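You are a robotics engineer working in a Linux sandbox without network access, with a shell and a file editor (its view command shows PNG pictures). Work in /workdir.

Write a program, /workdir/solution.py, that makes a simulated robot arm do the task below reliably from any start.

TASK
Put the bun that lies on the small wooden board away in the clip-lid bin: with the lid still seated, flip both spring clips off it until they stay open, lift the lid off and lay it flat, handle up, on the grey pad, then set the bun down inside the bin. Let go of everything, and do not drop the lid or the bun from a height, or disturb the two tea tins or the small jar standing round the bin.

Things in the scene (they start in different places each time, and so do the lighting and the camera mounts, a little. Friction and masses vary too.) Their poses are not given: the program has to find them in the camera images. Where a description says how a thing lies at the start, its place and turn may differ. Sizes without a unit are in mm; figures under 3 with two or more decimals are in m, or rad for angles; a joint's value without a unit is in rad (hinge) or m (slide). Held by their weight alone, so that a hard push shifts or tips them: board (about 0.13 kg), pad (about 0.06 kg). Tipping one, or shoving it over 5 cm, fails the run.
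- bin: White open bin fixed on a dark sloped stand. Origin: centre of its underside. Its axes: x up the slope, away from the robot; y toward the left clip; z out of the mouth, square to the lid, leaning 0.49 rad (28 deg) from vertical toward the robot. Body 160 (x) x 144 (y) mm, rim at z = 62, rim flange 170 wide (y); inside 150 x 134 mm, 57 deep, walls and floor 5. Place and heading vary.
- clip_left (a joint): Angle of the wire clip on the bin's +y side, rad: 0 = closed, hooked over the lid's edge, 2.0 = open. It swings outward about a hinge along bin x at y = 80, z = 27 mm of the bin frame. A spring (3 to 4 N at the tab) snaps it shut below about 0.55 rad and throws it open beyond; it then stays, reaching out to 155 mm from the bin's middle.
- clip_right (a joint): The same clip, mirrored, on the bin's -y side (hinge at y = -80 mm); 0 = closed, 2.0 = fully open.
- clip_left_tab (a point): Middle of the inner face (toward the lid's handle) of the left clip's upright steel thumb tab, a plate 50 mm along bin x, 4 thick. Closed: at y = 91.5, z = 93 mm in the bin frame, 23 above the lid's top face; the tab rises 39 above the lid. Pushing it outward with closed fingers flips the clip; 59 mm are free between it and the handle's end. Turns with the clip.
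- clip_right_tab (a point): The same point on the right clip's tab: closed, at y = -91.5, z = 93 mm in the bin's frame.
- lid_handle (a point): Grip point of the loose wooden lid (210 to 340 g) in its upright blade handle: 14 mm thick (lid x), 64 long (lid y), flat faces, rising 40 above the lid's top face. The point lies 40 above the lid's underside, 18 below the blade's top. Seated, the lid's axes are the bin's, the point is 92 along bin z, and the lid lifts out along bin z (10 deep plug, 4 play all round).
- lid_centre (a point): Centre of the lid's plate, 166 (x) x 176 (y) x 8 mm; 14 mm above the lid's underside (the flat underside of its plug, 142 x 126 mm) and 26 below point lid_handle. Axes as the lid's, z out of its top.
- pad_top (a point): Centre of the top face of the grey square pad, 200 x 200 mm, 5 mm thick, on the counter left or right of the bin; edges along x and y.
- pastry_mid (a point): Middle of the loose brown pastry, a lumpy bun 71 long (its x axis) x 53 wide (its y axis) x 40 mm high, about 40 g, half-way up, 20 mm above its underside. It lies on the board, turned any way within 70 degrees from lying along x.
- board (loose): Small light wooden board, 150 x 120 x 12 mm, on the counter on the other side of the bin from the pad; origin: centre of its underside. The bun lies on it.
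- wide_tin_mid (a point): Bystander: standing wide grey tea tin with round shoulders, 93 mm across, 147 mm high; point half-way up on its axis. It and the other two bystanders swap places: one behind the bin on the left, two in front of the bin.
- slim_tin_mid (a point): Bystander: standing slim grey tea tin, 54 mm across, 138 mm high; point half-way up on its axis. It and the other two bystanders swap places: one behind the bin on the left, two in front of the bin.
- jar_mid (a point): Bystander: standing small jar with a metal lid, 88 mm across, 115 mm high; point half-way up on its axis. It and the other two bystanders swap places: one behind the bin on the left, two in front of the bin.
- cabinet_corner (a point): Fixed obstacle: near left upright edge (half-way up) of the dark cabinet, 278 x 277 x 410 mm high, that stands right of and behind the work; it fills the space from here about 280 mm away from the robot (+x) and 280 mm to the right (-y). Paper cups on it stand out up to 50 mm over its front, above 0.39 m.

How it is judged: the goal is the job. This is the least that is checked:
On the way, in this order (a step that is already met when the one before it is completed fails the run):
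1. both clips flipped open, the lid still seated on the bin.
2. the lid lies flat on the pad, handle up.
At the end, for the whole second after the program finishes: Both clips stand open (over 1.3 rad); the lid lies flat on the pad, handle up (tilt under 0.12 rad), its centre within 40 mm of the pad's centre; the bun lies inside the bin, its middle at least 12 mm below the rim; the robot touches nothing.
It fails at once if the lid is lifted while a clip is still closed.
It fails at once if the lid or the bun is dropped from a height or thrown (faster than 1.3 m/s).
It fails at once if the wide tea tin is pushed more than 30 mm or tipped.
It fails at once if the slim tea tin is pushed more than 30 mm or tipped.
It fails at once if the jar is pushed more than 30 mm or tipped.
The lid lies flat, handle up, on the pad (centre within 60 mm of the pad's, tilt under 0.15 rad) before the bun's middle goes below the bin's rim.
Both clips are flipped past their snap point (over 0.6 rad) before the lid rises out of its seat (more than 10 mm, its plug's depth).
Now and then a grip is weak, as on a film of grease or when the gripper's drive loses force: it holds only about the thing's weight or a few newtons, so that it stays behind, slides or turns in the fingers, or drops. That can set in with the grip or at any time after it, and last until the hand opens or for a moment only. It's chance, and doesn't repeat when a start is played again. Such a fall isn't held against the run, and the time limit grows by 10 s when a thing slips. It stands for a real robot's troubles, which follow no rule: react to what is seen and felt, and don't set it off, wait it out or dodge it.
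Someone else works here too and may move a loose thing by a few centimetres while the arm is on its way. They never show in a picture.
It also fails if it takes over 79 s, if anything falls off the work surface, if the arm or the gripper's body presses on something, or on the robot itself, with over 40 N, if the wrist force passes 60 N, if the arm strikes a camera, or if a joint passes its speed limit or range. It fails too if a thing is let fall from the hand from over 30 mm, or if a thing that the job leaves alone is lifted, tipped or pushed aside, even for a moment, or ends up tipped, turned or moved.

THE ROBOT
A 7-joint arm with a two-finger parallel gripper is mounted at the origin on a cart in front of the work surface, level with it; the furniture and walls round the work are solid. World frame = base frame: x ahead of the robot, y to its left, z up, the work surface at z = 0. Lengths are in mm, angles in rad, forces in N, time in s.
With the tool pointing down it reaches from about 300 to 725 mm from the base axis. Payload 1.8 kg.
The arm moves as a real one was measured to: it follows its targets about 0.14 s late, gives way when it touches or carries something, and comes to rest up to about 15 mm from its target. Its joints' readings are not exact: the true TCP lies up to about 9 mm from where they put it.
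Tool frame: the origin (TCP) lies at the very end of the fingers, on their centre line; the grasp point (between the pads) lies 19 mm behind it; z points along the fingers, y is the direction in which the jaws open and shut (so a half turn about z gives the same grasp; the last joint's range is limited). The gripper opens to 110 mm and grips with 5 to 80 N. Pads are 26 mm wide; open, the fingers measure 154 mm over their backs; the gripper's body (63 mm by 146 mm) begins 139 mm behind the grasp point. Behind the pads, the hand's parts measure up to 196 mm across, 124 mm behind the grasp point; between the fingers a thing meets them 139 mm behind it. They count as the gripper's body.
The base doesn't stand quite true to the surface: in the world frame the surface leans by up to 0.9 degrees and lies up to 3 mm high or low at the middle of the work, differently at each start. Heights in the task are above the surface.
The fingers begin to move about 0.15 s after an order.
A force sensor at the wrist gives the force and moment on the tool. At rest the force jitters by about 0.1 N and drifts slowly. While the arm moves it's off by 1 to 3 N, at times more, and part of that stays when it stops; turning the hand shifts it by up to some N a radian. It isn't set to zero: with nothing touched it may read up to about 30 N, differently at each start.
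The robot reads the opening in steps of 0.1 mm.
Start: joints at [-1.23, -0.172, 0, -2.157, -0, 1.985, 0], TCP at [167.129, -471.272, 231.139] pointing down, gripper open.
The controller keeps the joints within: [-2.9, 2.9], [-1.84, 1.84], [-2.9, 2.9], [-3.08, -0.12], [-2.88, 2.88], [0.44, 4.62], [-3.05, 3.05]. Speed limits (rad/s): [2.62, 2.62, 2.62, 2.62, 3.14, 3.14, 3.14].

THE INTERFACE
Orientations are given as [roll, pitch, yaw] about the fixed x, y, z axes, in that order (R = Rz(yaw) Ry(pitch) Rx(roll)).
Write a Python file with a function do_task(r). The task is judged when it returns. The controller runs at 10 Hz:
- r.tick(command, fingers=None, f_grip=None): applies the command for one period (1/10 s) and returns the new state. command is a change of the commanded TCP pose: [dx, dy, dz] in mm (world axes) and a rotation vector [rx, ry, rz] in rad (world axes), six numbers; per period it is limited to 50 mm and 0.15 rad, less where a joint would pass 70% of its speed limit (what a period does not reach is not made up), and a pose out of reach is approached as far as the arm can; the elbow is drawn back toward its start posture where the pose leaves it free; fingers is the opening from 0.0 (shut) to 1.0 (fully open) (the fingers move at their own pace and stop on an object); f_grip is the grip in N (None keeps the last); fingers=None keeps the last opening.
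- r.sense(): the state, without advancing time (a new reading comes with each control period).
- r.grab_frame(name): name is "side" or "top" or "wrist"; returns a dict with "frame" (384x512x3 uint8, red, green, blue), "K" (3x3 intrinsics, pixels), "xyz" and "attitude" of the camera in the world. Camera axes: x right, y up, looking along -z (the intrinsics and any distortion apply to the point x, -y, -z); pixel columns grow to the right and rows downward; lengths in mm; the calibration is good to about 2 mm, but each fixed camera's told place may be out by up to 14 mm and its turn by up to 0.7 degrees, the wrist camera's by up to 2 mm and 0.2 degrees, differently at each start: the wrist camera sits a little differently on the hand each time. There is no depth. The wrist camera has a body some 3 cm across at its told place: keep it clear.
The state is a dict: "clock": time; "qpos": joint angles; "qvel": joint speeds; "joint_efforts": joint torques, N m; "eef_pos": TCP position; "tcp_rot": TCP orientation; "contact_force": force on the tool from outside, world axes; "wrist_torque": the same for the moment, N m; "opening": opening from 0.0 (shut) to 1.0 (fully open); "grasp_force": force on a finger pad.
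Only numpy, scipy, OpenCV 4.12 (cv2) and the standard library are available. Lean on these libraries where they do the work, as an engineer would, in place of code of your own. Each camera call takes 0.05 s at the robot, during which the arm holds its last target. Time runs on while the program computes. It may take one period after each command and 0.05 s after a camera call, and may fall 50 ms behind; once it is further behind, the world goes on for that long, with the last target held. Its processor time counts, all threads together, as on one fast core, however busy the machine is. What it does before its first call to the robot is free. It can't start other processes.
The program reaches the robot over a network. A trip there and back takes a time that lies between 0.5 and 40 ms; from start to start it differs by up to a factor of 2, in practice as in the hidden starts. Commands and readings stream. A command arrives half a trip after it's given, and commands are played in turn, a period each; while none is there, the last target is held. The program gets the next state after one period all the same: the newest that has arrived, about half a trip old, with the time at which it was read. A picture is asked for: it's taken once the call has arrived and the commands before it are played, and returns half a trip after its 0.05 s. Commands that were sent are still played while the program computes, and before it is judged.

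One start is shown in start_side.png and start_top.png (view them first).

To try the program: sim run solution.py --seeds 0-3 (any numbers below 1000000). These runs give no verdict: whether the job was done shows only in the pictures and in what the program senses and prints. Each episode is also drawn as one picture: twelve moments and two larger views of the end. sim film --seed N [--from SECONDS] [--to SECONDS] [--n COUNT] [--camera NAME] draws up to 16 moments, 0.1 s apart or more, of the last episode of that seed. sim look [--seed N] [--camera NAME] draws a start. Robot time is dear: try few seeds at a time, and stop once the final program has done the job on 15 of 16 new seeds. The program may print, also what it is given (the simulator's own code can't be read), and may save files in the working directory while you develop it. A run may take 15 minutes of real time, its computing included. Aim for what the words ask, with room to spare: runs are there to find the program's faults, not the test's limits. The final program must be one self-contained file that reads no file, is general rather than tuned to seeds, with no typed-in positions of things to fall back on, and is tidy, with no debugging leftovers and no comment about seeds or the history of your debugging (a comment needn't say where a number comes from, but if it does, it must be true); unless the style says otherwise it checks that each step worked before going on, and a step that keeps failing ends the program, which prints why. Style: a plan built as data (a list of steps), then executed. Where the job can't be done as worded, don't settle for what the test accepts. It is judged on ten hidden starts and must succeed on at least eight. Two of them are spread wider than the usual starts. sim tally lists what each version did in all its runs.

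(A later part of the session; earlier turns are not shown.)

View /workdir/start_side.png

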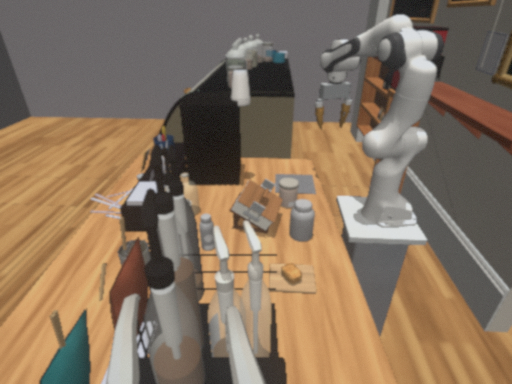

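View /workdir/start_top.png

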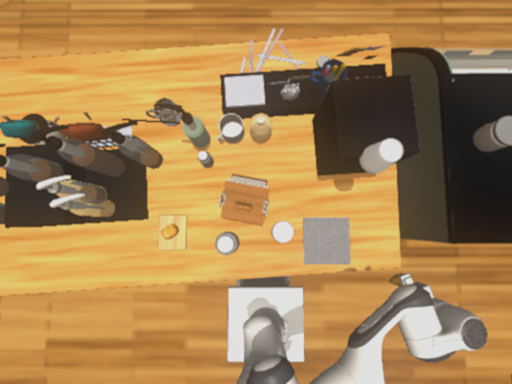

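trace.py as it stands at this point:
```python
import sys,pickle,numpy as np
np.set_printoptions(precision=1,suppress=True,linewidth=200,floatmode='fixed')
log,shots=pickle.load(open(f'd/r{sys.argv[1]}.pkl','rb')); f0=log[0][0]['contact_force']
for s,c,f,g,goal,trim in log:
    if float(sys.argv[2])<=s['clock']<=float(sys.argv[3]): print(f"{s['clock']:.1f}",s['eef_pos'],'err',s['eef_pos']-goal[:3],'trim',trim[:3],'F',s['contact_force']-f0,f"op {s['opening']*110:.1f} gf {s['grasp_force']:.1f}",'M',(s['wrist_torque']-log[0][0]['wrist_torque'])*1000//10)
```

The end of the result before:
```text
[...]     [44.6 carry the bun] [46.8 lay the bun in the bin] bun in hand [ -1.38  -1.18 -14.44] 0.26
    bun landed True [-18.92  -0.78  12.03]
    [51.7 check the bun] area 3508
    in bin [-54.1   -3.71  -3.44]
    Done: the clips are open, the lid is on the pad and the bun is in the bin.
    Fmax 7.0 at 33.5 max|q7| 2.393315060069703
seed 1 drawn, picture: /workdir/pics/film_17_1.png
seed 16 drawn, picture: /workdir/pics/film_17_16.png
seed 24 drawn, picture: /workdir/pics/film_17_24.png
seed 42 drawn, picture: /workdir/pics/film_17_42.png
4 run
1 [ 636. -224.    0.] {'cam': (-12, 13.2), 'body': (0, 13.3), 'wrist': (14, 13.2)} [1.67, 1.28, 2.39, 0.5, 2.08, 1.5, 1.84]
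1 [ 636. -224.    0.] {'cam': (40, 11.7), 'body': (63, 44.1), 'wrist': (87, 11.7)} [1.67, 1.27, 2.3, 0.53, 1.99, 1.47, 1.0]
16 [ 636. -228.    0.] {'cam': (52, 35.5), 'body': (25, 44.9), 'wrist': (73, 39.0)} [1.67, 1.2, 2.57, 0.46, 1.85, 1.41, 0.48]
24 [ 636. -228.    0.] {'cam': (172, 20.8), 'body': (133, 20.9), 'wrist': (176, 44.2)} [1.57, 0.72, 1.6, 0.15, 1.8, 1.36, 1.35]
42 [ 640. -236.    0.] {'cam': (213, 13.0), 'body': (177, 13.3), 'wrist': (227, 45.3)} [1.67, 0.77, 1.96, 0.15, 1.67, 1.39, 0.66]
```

```bash
cd /workdir; python3 trace.py 6234511279 38 42.2 | cut -c1-130; echo;  python3 trace.py 6234671454 43.5 45.5 | cut -c1-130; python3 - <<'E'
import pickle,numpy as np
np.set_printoptions(precision=2,suppress=True,linewidth=200)
for n,a,b in(('6234511279',40.6,41.8),('6234671454',43.6,45.2)):
  log,_=pickle.load(open(f'd/r{n}.pkl','rb'))
  for s,c,f,g,goal,trim in log:
    if a<s['clock']<b: print(round(s['clock'],1),s['qpos'],s['qvel'],c,goal[3:])
E
sim film --seed 16 --from 43.6 --to 45.4 --n 8 --camera top
```

```text
38.1 [461.6 -76.3 156.5] err [-9.4  7.6 12.7] trim [-4.2  1.6  3.8] F [-0.2 -1.0 -0.7] op 47.6 gf 25.0 M [ -9.0 132.0  -1.0]
38.2 [462.5 -77.0 149.1] err [-8.5  6.8  6.3] trim [-4.2  1.6  3.8] F [ 0.8 -0.6 -0.6] op 47.6 gf 25.0 M [ -7.0 123.0   0.0]
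38.3 [462.5 -77.7 143.8] err [-8.5  6.2  0.9] trim [-4.2  1.6  3.8] F [ 0.2 -0.6 -0.9] op 47.6 gf 25.0 M [ -6.0 126.0   1.0]
38.5 [462.9 -78.4 141.7] err [-8.1  5.5 -1.2] trim [-1.8 -0.0  4.2] F [-0.2 -0.2 -0.4] op 47.6 gf 25.0 M [ -7.0 126.0   0.0]
38.6 [464.9 -78.7 143.4] err [-6.8  5.2  2.0] trim [ 0.5 -1.6  4.6] F [-0.6  0.0  0.4] op 47.6 gf 25.0 M [ -3.0 123.0   2.0]
38.7 [467.7 -79.9 144.4] err [-5.6  4.0  5.8] trim [ 2.1 -3.0  4.5] F [-0.2 -0.3  0.4] op 47.6 gf 25.0 M [ -3.0 123.0   2.0]
38.8 [470.0 -82.4 142.9] err [-5.7  1.5  8.5] trim [ 3.0 -4.1  4.0] F [ 0.6 -0.1  0.2] op 47.6 gf 25.0 M [ -2.0 123.0   2.0]
38.9 [471.8 -85.3 138.6] err [-6.9 -1.4  9.8] trim [ 3.5 -4.5  3.6] F [-0.3 -0.0  0.2] op 47.6 gf 25.0 M [ -6.0 126.0  -1.0]
39.0 [474.1 -86.7 132.4] err [-8.4 -2.8 10.7] trim [ 4.0 -4.1  3.4] F [ 0.8 -0.1 -0.5] op 47.6 gf 25.0 M [ -8.0 127.0  -1.0]
39.1 [477.6 -85.9 125.4] err [-8.7 -2.0 10.7] trim [ 4.7 -3.5  3.3] F [ 0.4 -0.2 -0.1] op 47.6 gf 25.0 M [ -5.0 127.0  -1.0]
39.2 [482.1 -83.9 118.2] err [-8.0 -0.1 10.5] trim [ 5.4 -3.0  3.3] F [-0.1 -0.9 -0.2] op 47.6 gf 25.0 M [ -4.0 124.0   1.0]
39.3 [486.9 -82.2 111.0] err [-6.9  1.6 10.4] trim [ 6.0 -3.0  3.3] F [ 0.5 -0.2  0.3] op 47.6 gf 25.0 M [ -4.0 123.0   2.0]
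39.4 [491.6 -81.6 103.7] err [-6.0  2.2 10.1] trim [ 6.4 -3.3  3.2] F [-0.4  0.2 -0.3] op 47.6 gf 25.0 M [ -4.0 122.0   2.0]
39.5 [495.9 -81.9  96.2] err [-5.4  1.9  9.7] trim [ 6.6 -3.9  3.0] F [-0.2  0.6  0.8] op 47.6 gf 25.0 M [ -5.0 122.0   2.0]
39.6 [499.7 -82.7  88.6] err [-5.3  1.1  9.1] trim [ 6.8 -4.4  2.8] F [ 0.3  0.3 -0.2] op 47.6 gf 25.0 M [ -6.0 123.0   0.0]
39.7 [503.1 -83.5  81.2] err [-4.9  0.4  7.2] trim [ 7.0 -4.6  2.7] F [ 0.9  0.2 -1.3] op 47.6 gf 25.0 M [ -7.0 123.0   0.0]
39.8 [506.1 -83.8  74.9] err [-4.1  0.0  4.9] trim [ 7.3 -4.7  2.6] F [ 0.5  0.1 -1.1] op 47.6 gf 25.0 M [ -7.0 125.0   0.0]
39.9 [508.9 -83.7  70.2] err [-2.7  0.1  2.9] trim [ 7.8 -4.7  2.5] F [-0.4 -0.6 -0.4] op 47.6 gf 25.0 M [ -6.0 124.0   1.0]
40.0 [511.4 -83.4  67.3] err [-0.9  0.5  1.3] trim [ 8.1 -4.8  2.4] F [ 0.2 -0.5 -0.5] op 47.6 gf 25.0 M [ -5.0 123.0   1.0]
40.1 [513.3 -83.1  66.1] err [1.0 0.7 0.1] trim [ 8.2 -4.9  2.3] F [ 0.4 -0.5 -0.4] op 47.6 gf 25.0 M [ -3.0 122.0   2.0]
40.2 [514.2 -83.2  65.8] err [ 2.0  0.6 -0.1] trim [ 7.9 -5.1  2.3] F [ 0.4  0.1 -0.3] op 47.6 gf 25.0 M [ -3.0 122.0   1.0]
40.3 [514.3 -84.1  65.8] err [ 1.9 -0.3  0.1] trim [ 7.4 -5.3  2.3] F [ 0.5 -0.8 -0.3] op 47.6 gf 25.0 M [ -4.0 122.0   1.0]
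40.4 [514.1 -85.4  65.6] err [ 1.4 -1.5  0.5] trim [ 6.8 -5.2  2.3] F [ 0.2 -0.4 -0.6] op 47.6 gf 25.0 M [ -5.0 124.0   0.0]
40.5 [513.9 -86.1  65.3] err [ 0.7 -2.3  1.0] trim [ 6.4 -4.8  2.3] F [-0.3 -0.2 -0.1] op 47.6 gf 25.0 M [ -6.0 124.0  -1.0]
40.6 [513.9 -85.8  64.6] err [ 0.2 -2.0  1.5] trim [ 6.1 -4.1  2.2] F [ 0.5 -0.2 -0.2] op 47.6 gf 25.0 M [ -6.0 124.0   0.0]
40.7 [514.2 -84.4  63.5] err [-0.3 -0.6  1.8] trim [ 5.9 -3.6  2.0] F [-0.2 -0.8 -0.5] op 47.6 gf 25.0 M [ -5.0 123.0   0.0]
40.8 [514.5 -82.5  61.9] err [-0.8  1.3  1.6] trim [ 5.8 -3.4  1.8] F [ 0.7 -0.5  0.0] op 47.6 gf 25.0 M [ -5.0 123.0   1.0]
40.9 [514.7 -80.9  60.0] err [-1.3  2.9  1.1] trim [ 5.9 -3.8  1.7] F [ 0.5  0.1 -0.3] op 47.6 gf 25.0 M [ -4.0 125.0   2.0]
41.0 [515.1 -80.3  58.0] err [-1.6  3.5  0.5] trim [ 6.1 -4.6  1.7] F [-0.1  0.2 -0.3] op 47.6 gf 25.0 M [ -5.0 125.0   3.0]
41.1 [516.0 -80.3  56.7] err [-1.5  3.5  0.6] trim [ 6.4 -5.6  1.8] F [-28.6   3.5  33.7] op 47.5 gf 25.0 M [110.0 459.0  67.0]
41.2 [516.8 -80.1  55.7] err [-1.4  3.8  1.0] trim [ 6.4 -5.6  1.8] F [-34.1   3.4  40.2] op 47.5 gf 25.0 M [129.0 515.0  81.0]
41.3 [517.4 -80.0  55.1] err [-0.9  3.8  0.4] trim [ 6.4 -5.6  1.8] F [-35.4   3.9  41.6] op 47.5 gf 25.0 M [149.0 529.0  91.0]
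41.4 [517.5 -80.0  55.1] err [-0.1  3.9 -0.9] trim [ 6.4 -5.6  1.8] F [-33.2   2.7  37.8] op 47.5 gf 25.0 M [107.0 537.0  70.0]
41.5 [517.4 -79.9  55.3] err [-0.1  3.9 -0.7] trim [ 6.4 -5.6  1.8] F [-29.1   2.3  32.6] op 47.5 gf 25.0 M [ 91.0 496.0  61.0]
41.6 [517.4 -79.9  55.3] err [-0.2  3.9 -0.7] trim [ 6.4 -5.6  1.8] F [-20.0   1.2  21.9] op 48.0 gf 14.2 M [ 55.0 384.0  38.0]
41.7 [518.8 -81.1  56.3] err [1.3 2.7 0.2] trim [ 6.4 -5.6  1.8] F [ 0.3 -0.4  0.1] op 69.7 gf 0.0 M [ -6.0 123.0   1.0]
41.8 [520.8 -82.9  57.6] err [3.3 1.0 1.6] trim [ 6.4 -5.6  1.8] F [ 0.1 -0.1 -0.3] op 74.7 gf 0.0 M [ -6.0 118.0  -1.0]
41.9 [521.9 -83.8  58.3] err [ 4.4 -0.0  2.3] trim [ 5.5 -5.8  1.4] F [-0.1 -0.9 -0.8] op 75.4 gf 0.0 M [-13.0 121.0  -4.0]
42.0 [522.0 -81.8  59.9] err [5.9 2.0 1.2] trim [ 4.2 -5.8  0.8] F [-0.4 -0.1 -0.3] op 75.4 gf 0.0 M [ -4.0 124.0   1.0]
42.1 [521.5 -80.0  63.4] err [ 8.2  3.8 -0.5] trim [ 2.9 -6.4 -0.0] F [-0.5  0.4  0.7] op 75.4 gf 0.0 M [  2.0 118.0   4.0]
42.2 [519.8 -82.1  67.3] err [10.7  1.7 -4.7] trim [ 1.3 -7.4 -0.9] F [0.3 0.7 0.6] op 75.4 gf 0.0 M [  2.0 112.0   4.0]

43.5 [ 545.0 -347.8  247.3] err [-7.0  2.5  9.8] trim [-3.3 -4.1  5.8] F [-0.3  0.8  1.2] op 110.0 gf 0.0 M [ -1.0 -16.0  -3.0]
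43.9 [ 548.2 -351.3  237.6] err [-3.8 -1.0  0.1] trim [-2.2 -4.4  4.1] F [-1.5  0.2  0.3] op 110.0 gf 0.0 M [-6.0 -2.0 -4.0]
44.0 [ 548.0 -350.8  237.5] err [-2.9 -5.4  0.2] trim [-1.2 -4.1  4.1] F [-5.0 -1.5  1.3] op 110.0 gf 0.0 M [-21.0  25.0  -9.0]
44.1 [ 547.6 -349.8  237.4] err [ -1.1 -14.1   0.4] trim [-0.2 -3.9  4.1] F [-8.7 -3.2  0.3] op 110.0 gf 0.0 M [-44.0  56.0 -14.0]
44.2 [ 546.6 -346.0  237.0] err [  1.2 -24.9   0.6] trim [ 0.4 -3.4  4.1] F [-7.0 -4.5  0.7] op 110.0 gf 0.0 M [-57.0  45.0 -12.0]
44.3 [ 545.2 -332.9  236.1] err [  4.2 -31.3   0.5] trim [ 0.7 -2.8  4.1] F [-10.5  -5.3   1.8] op 110.0 gf 0.0 M [-51.0  73.0 -22
44.4 [ 542.1 -311.9  235.4] err [  6.7 -34.5   0.8] trim [ 0.8 -2.3  4.1] F [-12.8  -4.6   0.1] op 110.0 gf 0.0 M [-54.0  69.0 -49
44.5 [ 540.9 -285.7  235.6] err [ 10.9 -32.6   1.9] trim [ 0.8 -2.0  4.1] F [-35.2 -10.5   6.7] op 110.0 gf 0.0 M [-234.0  486.0 -
44.6 [ 533.9 -258.7  234.8] err [  9.4 -29.9   2.1] trim [ 0.6 -1.8  4.1] F [-2.5 -0.3  1.7] op 110.0 gf 0.0 M [-21.0  -3.0  -4.0]
44.7 [ 533.9 -227.6  234.5] err [ 14.9 -23.1   2.8] trim [ 0.5 -1.8  4.0] F [-0.3 -0.4  0.0] op 110.0 gf 0.0 M [ -3.0 -19.0  -4.0]
44.8 [ 531.2 -197.5  233.4] err [ 17.7 -17.3   2.7] trim [-0.0 -2.0  3.9] F [ 0.9  1.3 -1.6] op 110.0 gf 0.0 M [  8.0 -20.0  -5.0]
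44.9 [ 525.2 -171.6  231.9] err [ 17.2 -15.7   2.1] trim [-0.7 -2.3  3.9] F [-2.7  0.2 -0.0] op 110.0 gf 0.0 M [  7.0 -17.0  -5.0]
45.0 [ 517.4 -149.2  230.5] err [ 14.9 -17.6   1.6] trim [-1.3 -2.6  3.8] F [-1.8  1.1 -0.9] op 110.0 gf 0.0 M [  3.0 -13.0  -4.0]
45.1 [ 509.5 -127.7  229.3] err [ 12.5 -20.4   1.4] trim [-1.9 -2.9  3.7] F [-1.1  1.3 -2.7] op 110.0 gf 0.0 M [  0.0 -10.0  -4.0]
45.2 [ 502.4 -104.7  228.3] err [ 10.8 -21.7   1.4] trim [-2.2 -3.0  3.7] F [-1.3 -1.1  0.2] op 110.0 gf 0.0 M [  0.0 -10.0  -3.0]
45.3 [495.8 -80.5 227.4] err [  9.8 -21.8   1.4] trim [-2.5 -3.1  3.7] F [-1.3 -1.3  0.5] op 110.0 gf 0.0 M [  3.0 -10.0  -3.0]
45.4 [489.6 -55.6 226.4] err [  9.1 -21.2   1.4] trim [-2.8 -3.2  3.7] F [-1.1 -0.9 -0.5] op 110.0 gf 0.0 M [  3.0 -10.0  -3.0]
40.7 [ 0.8  -0.14 -1.01 -2.82  0.09  3.22 -0.33] [ 0.45  0.   -0.41 -0.    0.11  0.05 -0.08] [ 0.75  0.4  -1.71 -0.    0.    0.  ] [ 0.   -0.49  0.01]
40.8 [ 0.85 -0.14 -1.05 -2.82  0.1   3.23 -0.33] [ 0.54 -0.   -0.5  -0.    0.09  0.07 -0.07] [ 0.83 -0.44 -1.62 -0.    0.   -0.  ] [ 0.   -0.49  0.01]
40.9 [ 0.9  -0.14 -1.11 -2.82  0.1   3.23 -0.34] [ 0.57  0.01 -0.54  0.01  0.07  0.06 -0.06] [ 1.01 -1.21 -1.44 -0.    0.   -0.  ] [ 0.   -0.49  0.01]
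41.0 [ 0.96 -0.14 -1.16 -2.82  0.11  3.24 -0.34] [ 0.58  0.02 -0.56  0.03  0.04  0.05 -0.04] [ 1.21 -1.54 -1.21 -0.    0.   -0.  ] [ 0.   -0.49  0.01]
41.1 [ 1.02 -0.14 -1.22 -2.82  0.11  3.25 -0.35] [ 0.53 -0.   -0.52  0.    0.02  0.1  -0.03] [ 1.21 -1.23 -1.06 -0.    0.   -0.  ] [ 0.   -0.49  0.01]
41.2 [ 1.07 -0.14 -1.27 -2.82  0.11  3.26 -0.35] [ 0.47 -0.02 -0.48 -0.    0.02  0.09 -0.04] [0. 0. 0. 0. 0. 0.] [ 0.   -0.49  0.01]
41.3 [ 1.1  -0.14 -1.3  -2.82  0.12  3.26 -0.36] [ 0.14  0.   -0.14 -0.    0.02  0.03 -0.02] [-0.71 -0.    1.35  0.    0.    0.  ] [ 0.   -0.49  0.01]
41.4 [ 1.1  -0.14 -1.3  -2.82  0.12  3.26 -0.36] [-0.05 -0.    0.06 -0.    0.05 -0.   -0.03] [0. 0. 0. 0. 0. 0.] [ 0.   -0.49  0.01]
41.5 [ 1.1  -0.14 -1.3  -2.82  0.12  3.26 -0.36] [-0.03 -0.    0.03 -0.    0.02 -0.   -0.01] [0. 0. 0. 0. 0. 0.] [ 0.   -0.49  0.01]
41.6 [ 1.1  -0.14 -1.29 -2.82  0.12  3.26 -0.36] [ 0.    0.01 -0.    0.01  0.01 -0.01 -0.01] [0. 0. 0. 0. 0. 0.] [ 0.   -0.49  0.01]
41.7 [ 1.1  -0.14 -1.29 -2.81  0.12  3.26 -0.36] [-0.    0.04  0.    0.04 -0.    0.   -0.  ] [0. 0. 0. 0. 0. 0.] [ 0.   -0.49  0.01]
41.8 [ 1.1  -0.13 -1.29 -2.81  0.13  3.26 -0.36] [ 0.    0.04  0.    0.04  0.01  0.   -0.  ] [0. 0. 0. 0. 0. 0.] [ 0.   -0.49  0.01]
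43.9 [-0.54  0.29 -0.03 -1.56  0.01  1.85  2.57] [ 0.   -0.01  0.    0.01  0.   -0.    0.  ] [ 0.48  5.05 -3.68  0.01  0.    0.02] [ 0.   -0.   -3.14]
44.0 [-0.54  0.29 -0.03 -1.56  0.01  1.85  2.57] [-0.    0.    0.01  0.   -0.   -0.02 -0.01] [-1.3  10.82  2.23  0.   -0.    0.04] [ 0.   -0.   -3.12]
44.1 [-0.54  0.29 -0.03 -1.56  0.01  1.85  2.56] [-0.01 -0.01  0.02 -0.01 -0.   -0.03 -0.26] [-2.56 14.72 -0.54  0.   -0.    0.07] [ 0.   -0.   -3.08]
44.2 [-0.54  0.29 -0.02 -1.56  0.01  1.85  2.52] [ 0.   -0.12  0.08 -0.18 -0.    0.   -0.45] [-4.27 20.14 -0.74 -0.   -0.    0.09] [ 0.   -0.   -3.01]
44.3 [-0.54  0.27 -0.01 -1.59  0.01  1.85  2.47] [-0.   -0.28  0.24 -0.4  -0.    0.05 -0.55] [-5.59 25.31 -0.94 -0.   -0.    0.11] [ 0.   -0.   -2.92]
44.4 [-0.54  0.23  0.02 -1.65  0.01  1.86  2.41] [ 0.02 -0.45  0.25 -0.62 -0.    0.13 -0.62] [-5.79 24.63 -0.9  -0.   -0.    0.11] [ 0.   -0.   -2.81]
44.5 [-0.53  0.18  0.04 -1.71  0.01  1.88  2.34] [ 0.13 -0.51  0.21 -0.67 -0.21 -0.12 -0.52] [-5.66 24.27 -0.96 -0.   -0.    0.11] [ 0.  -0.  -2.7]
44.6 [-0.52  0.13  0.06 -1.78  0.    1.89  2.27] [ 0.2  -0.49  0.25 -0.67 -0.01  0.26 -0.81] [-6.07 24.19 -1.1  -0.    0.    0.11] [ 0.   -0.   -2.59]
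44.7 [-0.49  0.09  0.09 -1.84  0.    1.91  2.2 ] [ 0.26 -0.45  0.23 -0.6   0.    0.19 -0.7 ] [-5.5  24.07 -1.03 -0.   -0.    0.11] [ 0.   -0.   -2.48]
44.8 [-0.47  0.04  0.11 -1.9   0.    1.93  2.13] [ 0.26 -0.43  0.18 -0.56  0.    0.14 -0.71] [-6.51 23.86 -1.12 -0.    0.    0.11] [ 0.   -0.   -2.37]
44.9 [-0.44 -0.    0.13 -1.96  0.    1.94  2.05] [ 0.24 -0.42  0.14 -0.54 -0.    0.11 -0.75] [-6.44 23.73 -1.05 -0.   -0.    0.11] [ 0.   -0.   -2.26]
45.0 [-0.42 -0.04  0.14 -2.01  0.    1.95  1.98] [ 0.24 -0.4   0.12 -0.5  -0.    0.1  -0.76] [-6.12 23.92 -0.98 -0.   -0.    0.11] [ 0.   -0.   -2.15]
45.1 [-0.39 -0.08  0.15 -2.06  0.01  1.96  1.9 ] [ 0.27 -0.38  0.1  -0.45  0.04  0.08 -0.75] [-5.82 24.19 -0.96 -0.   -0.    0.11] [ 0.   -0.   -2.04]
picture: /workdir/pics/part_0_16.png
```

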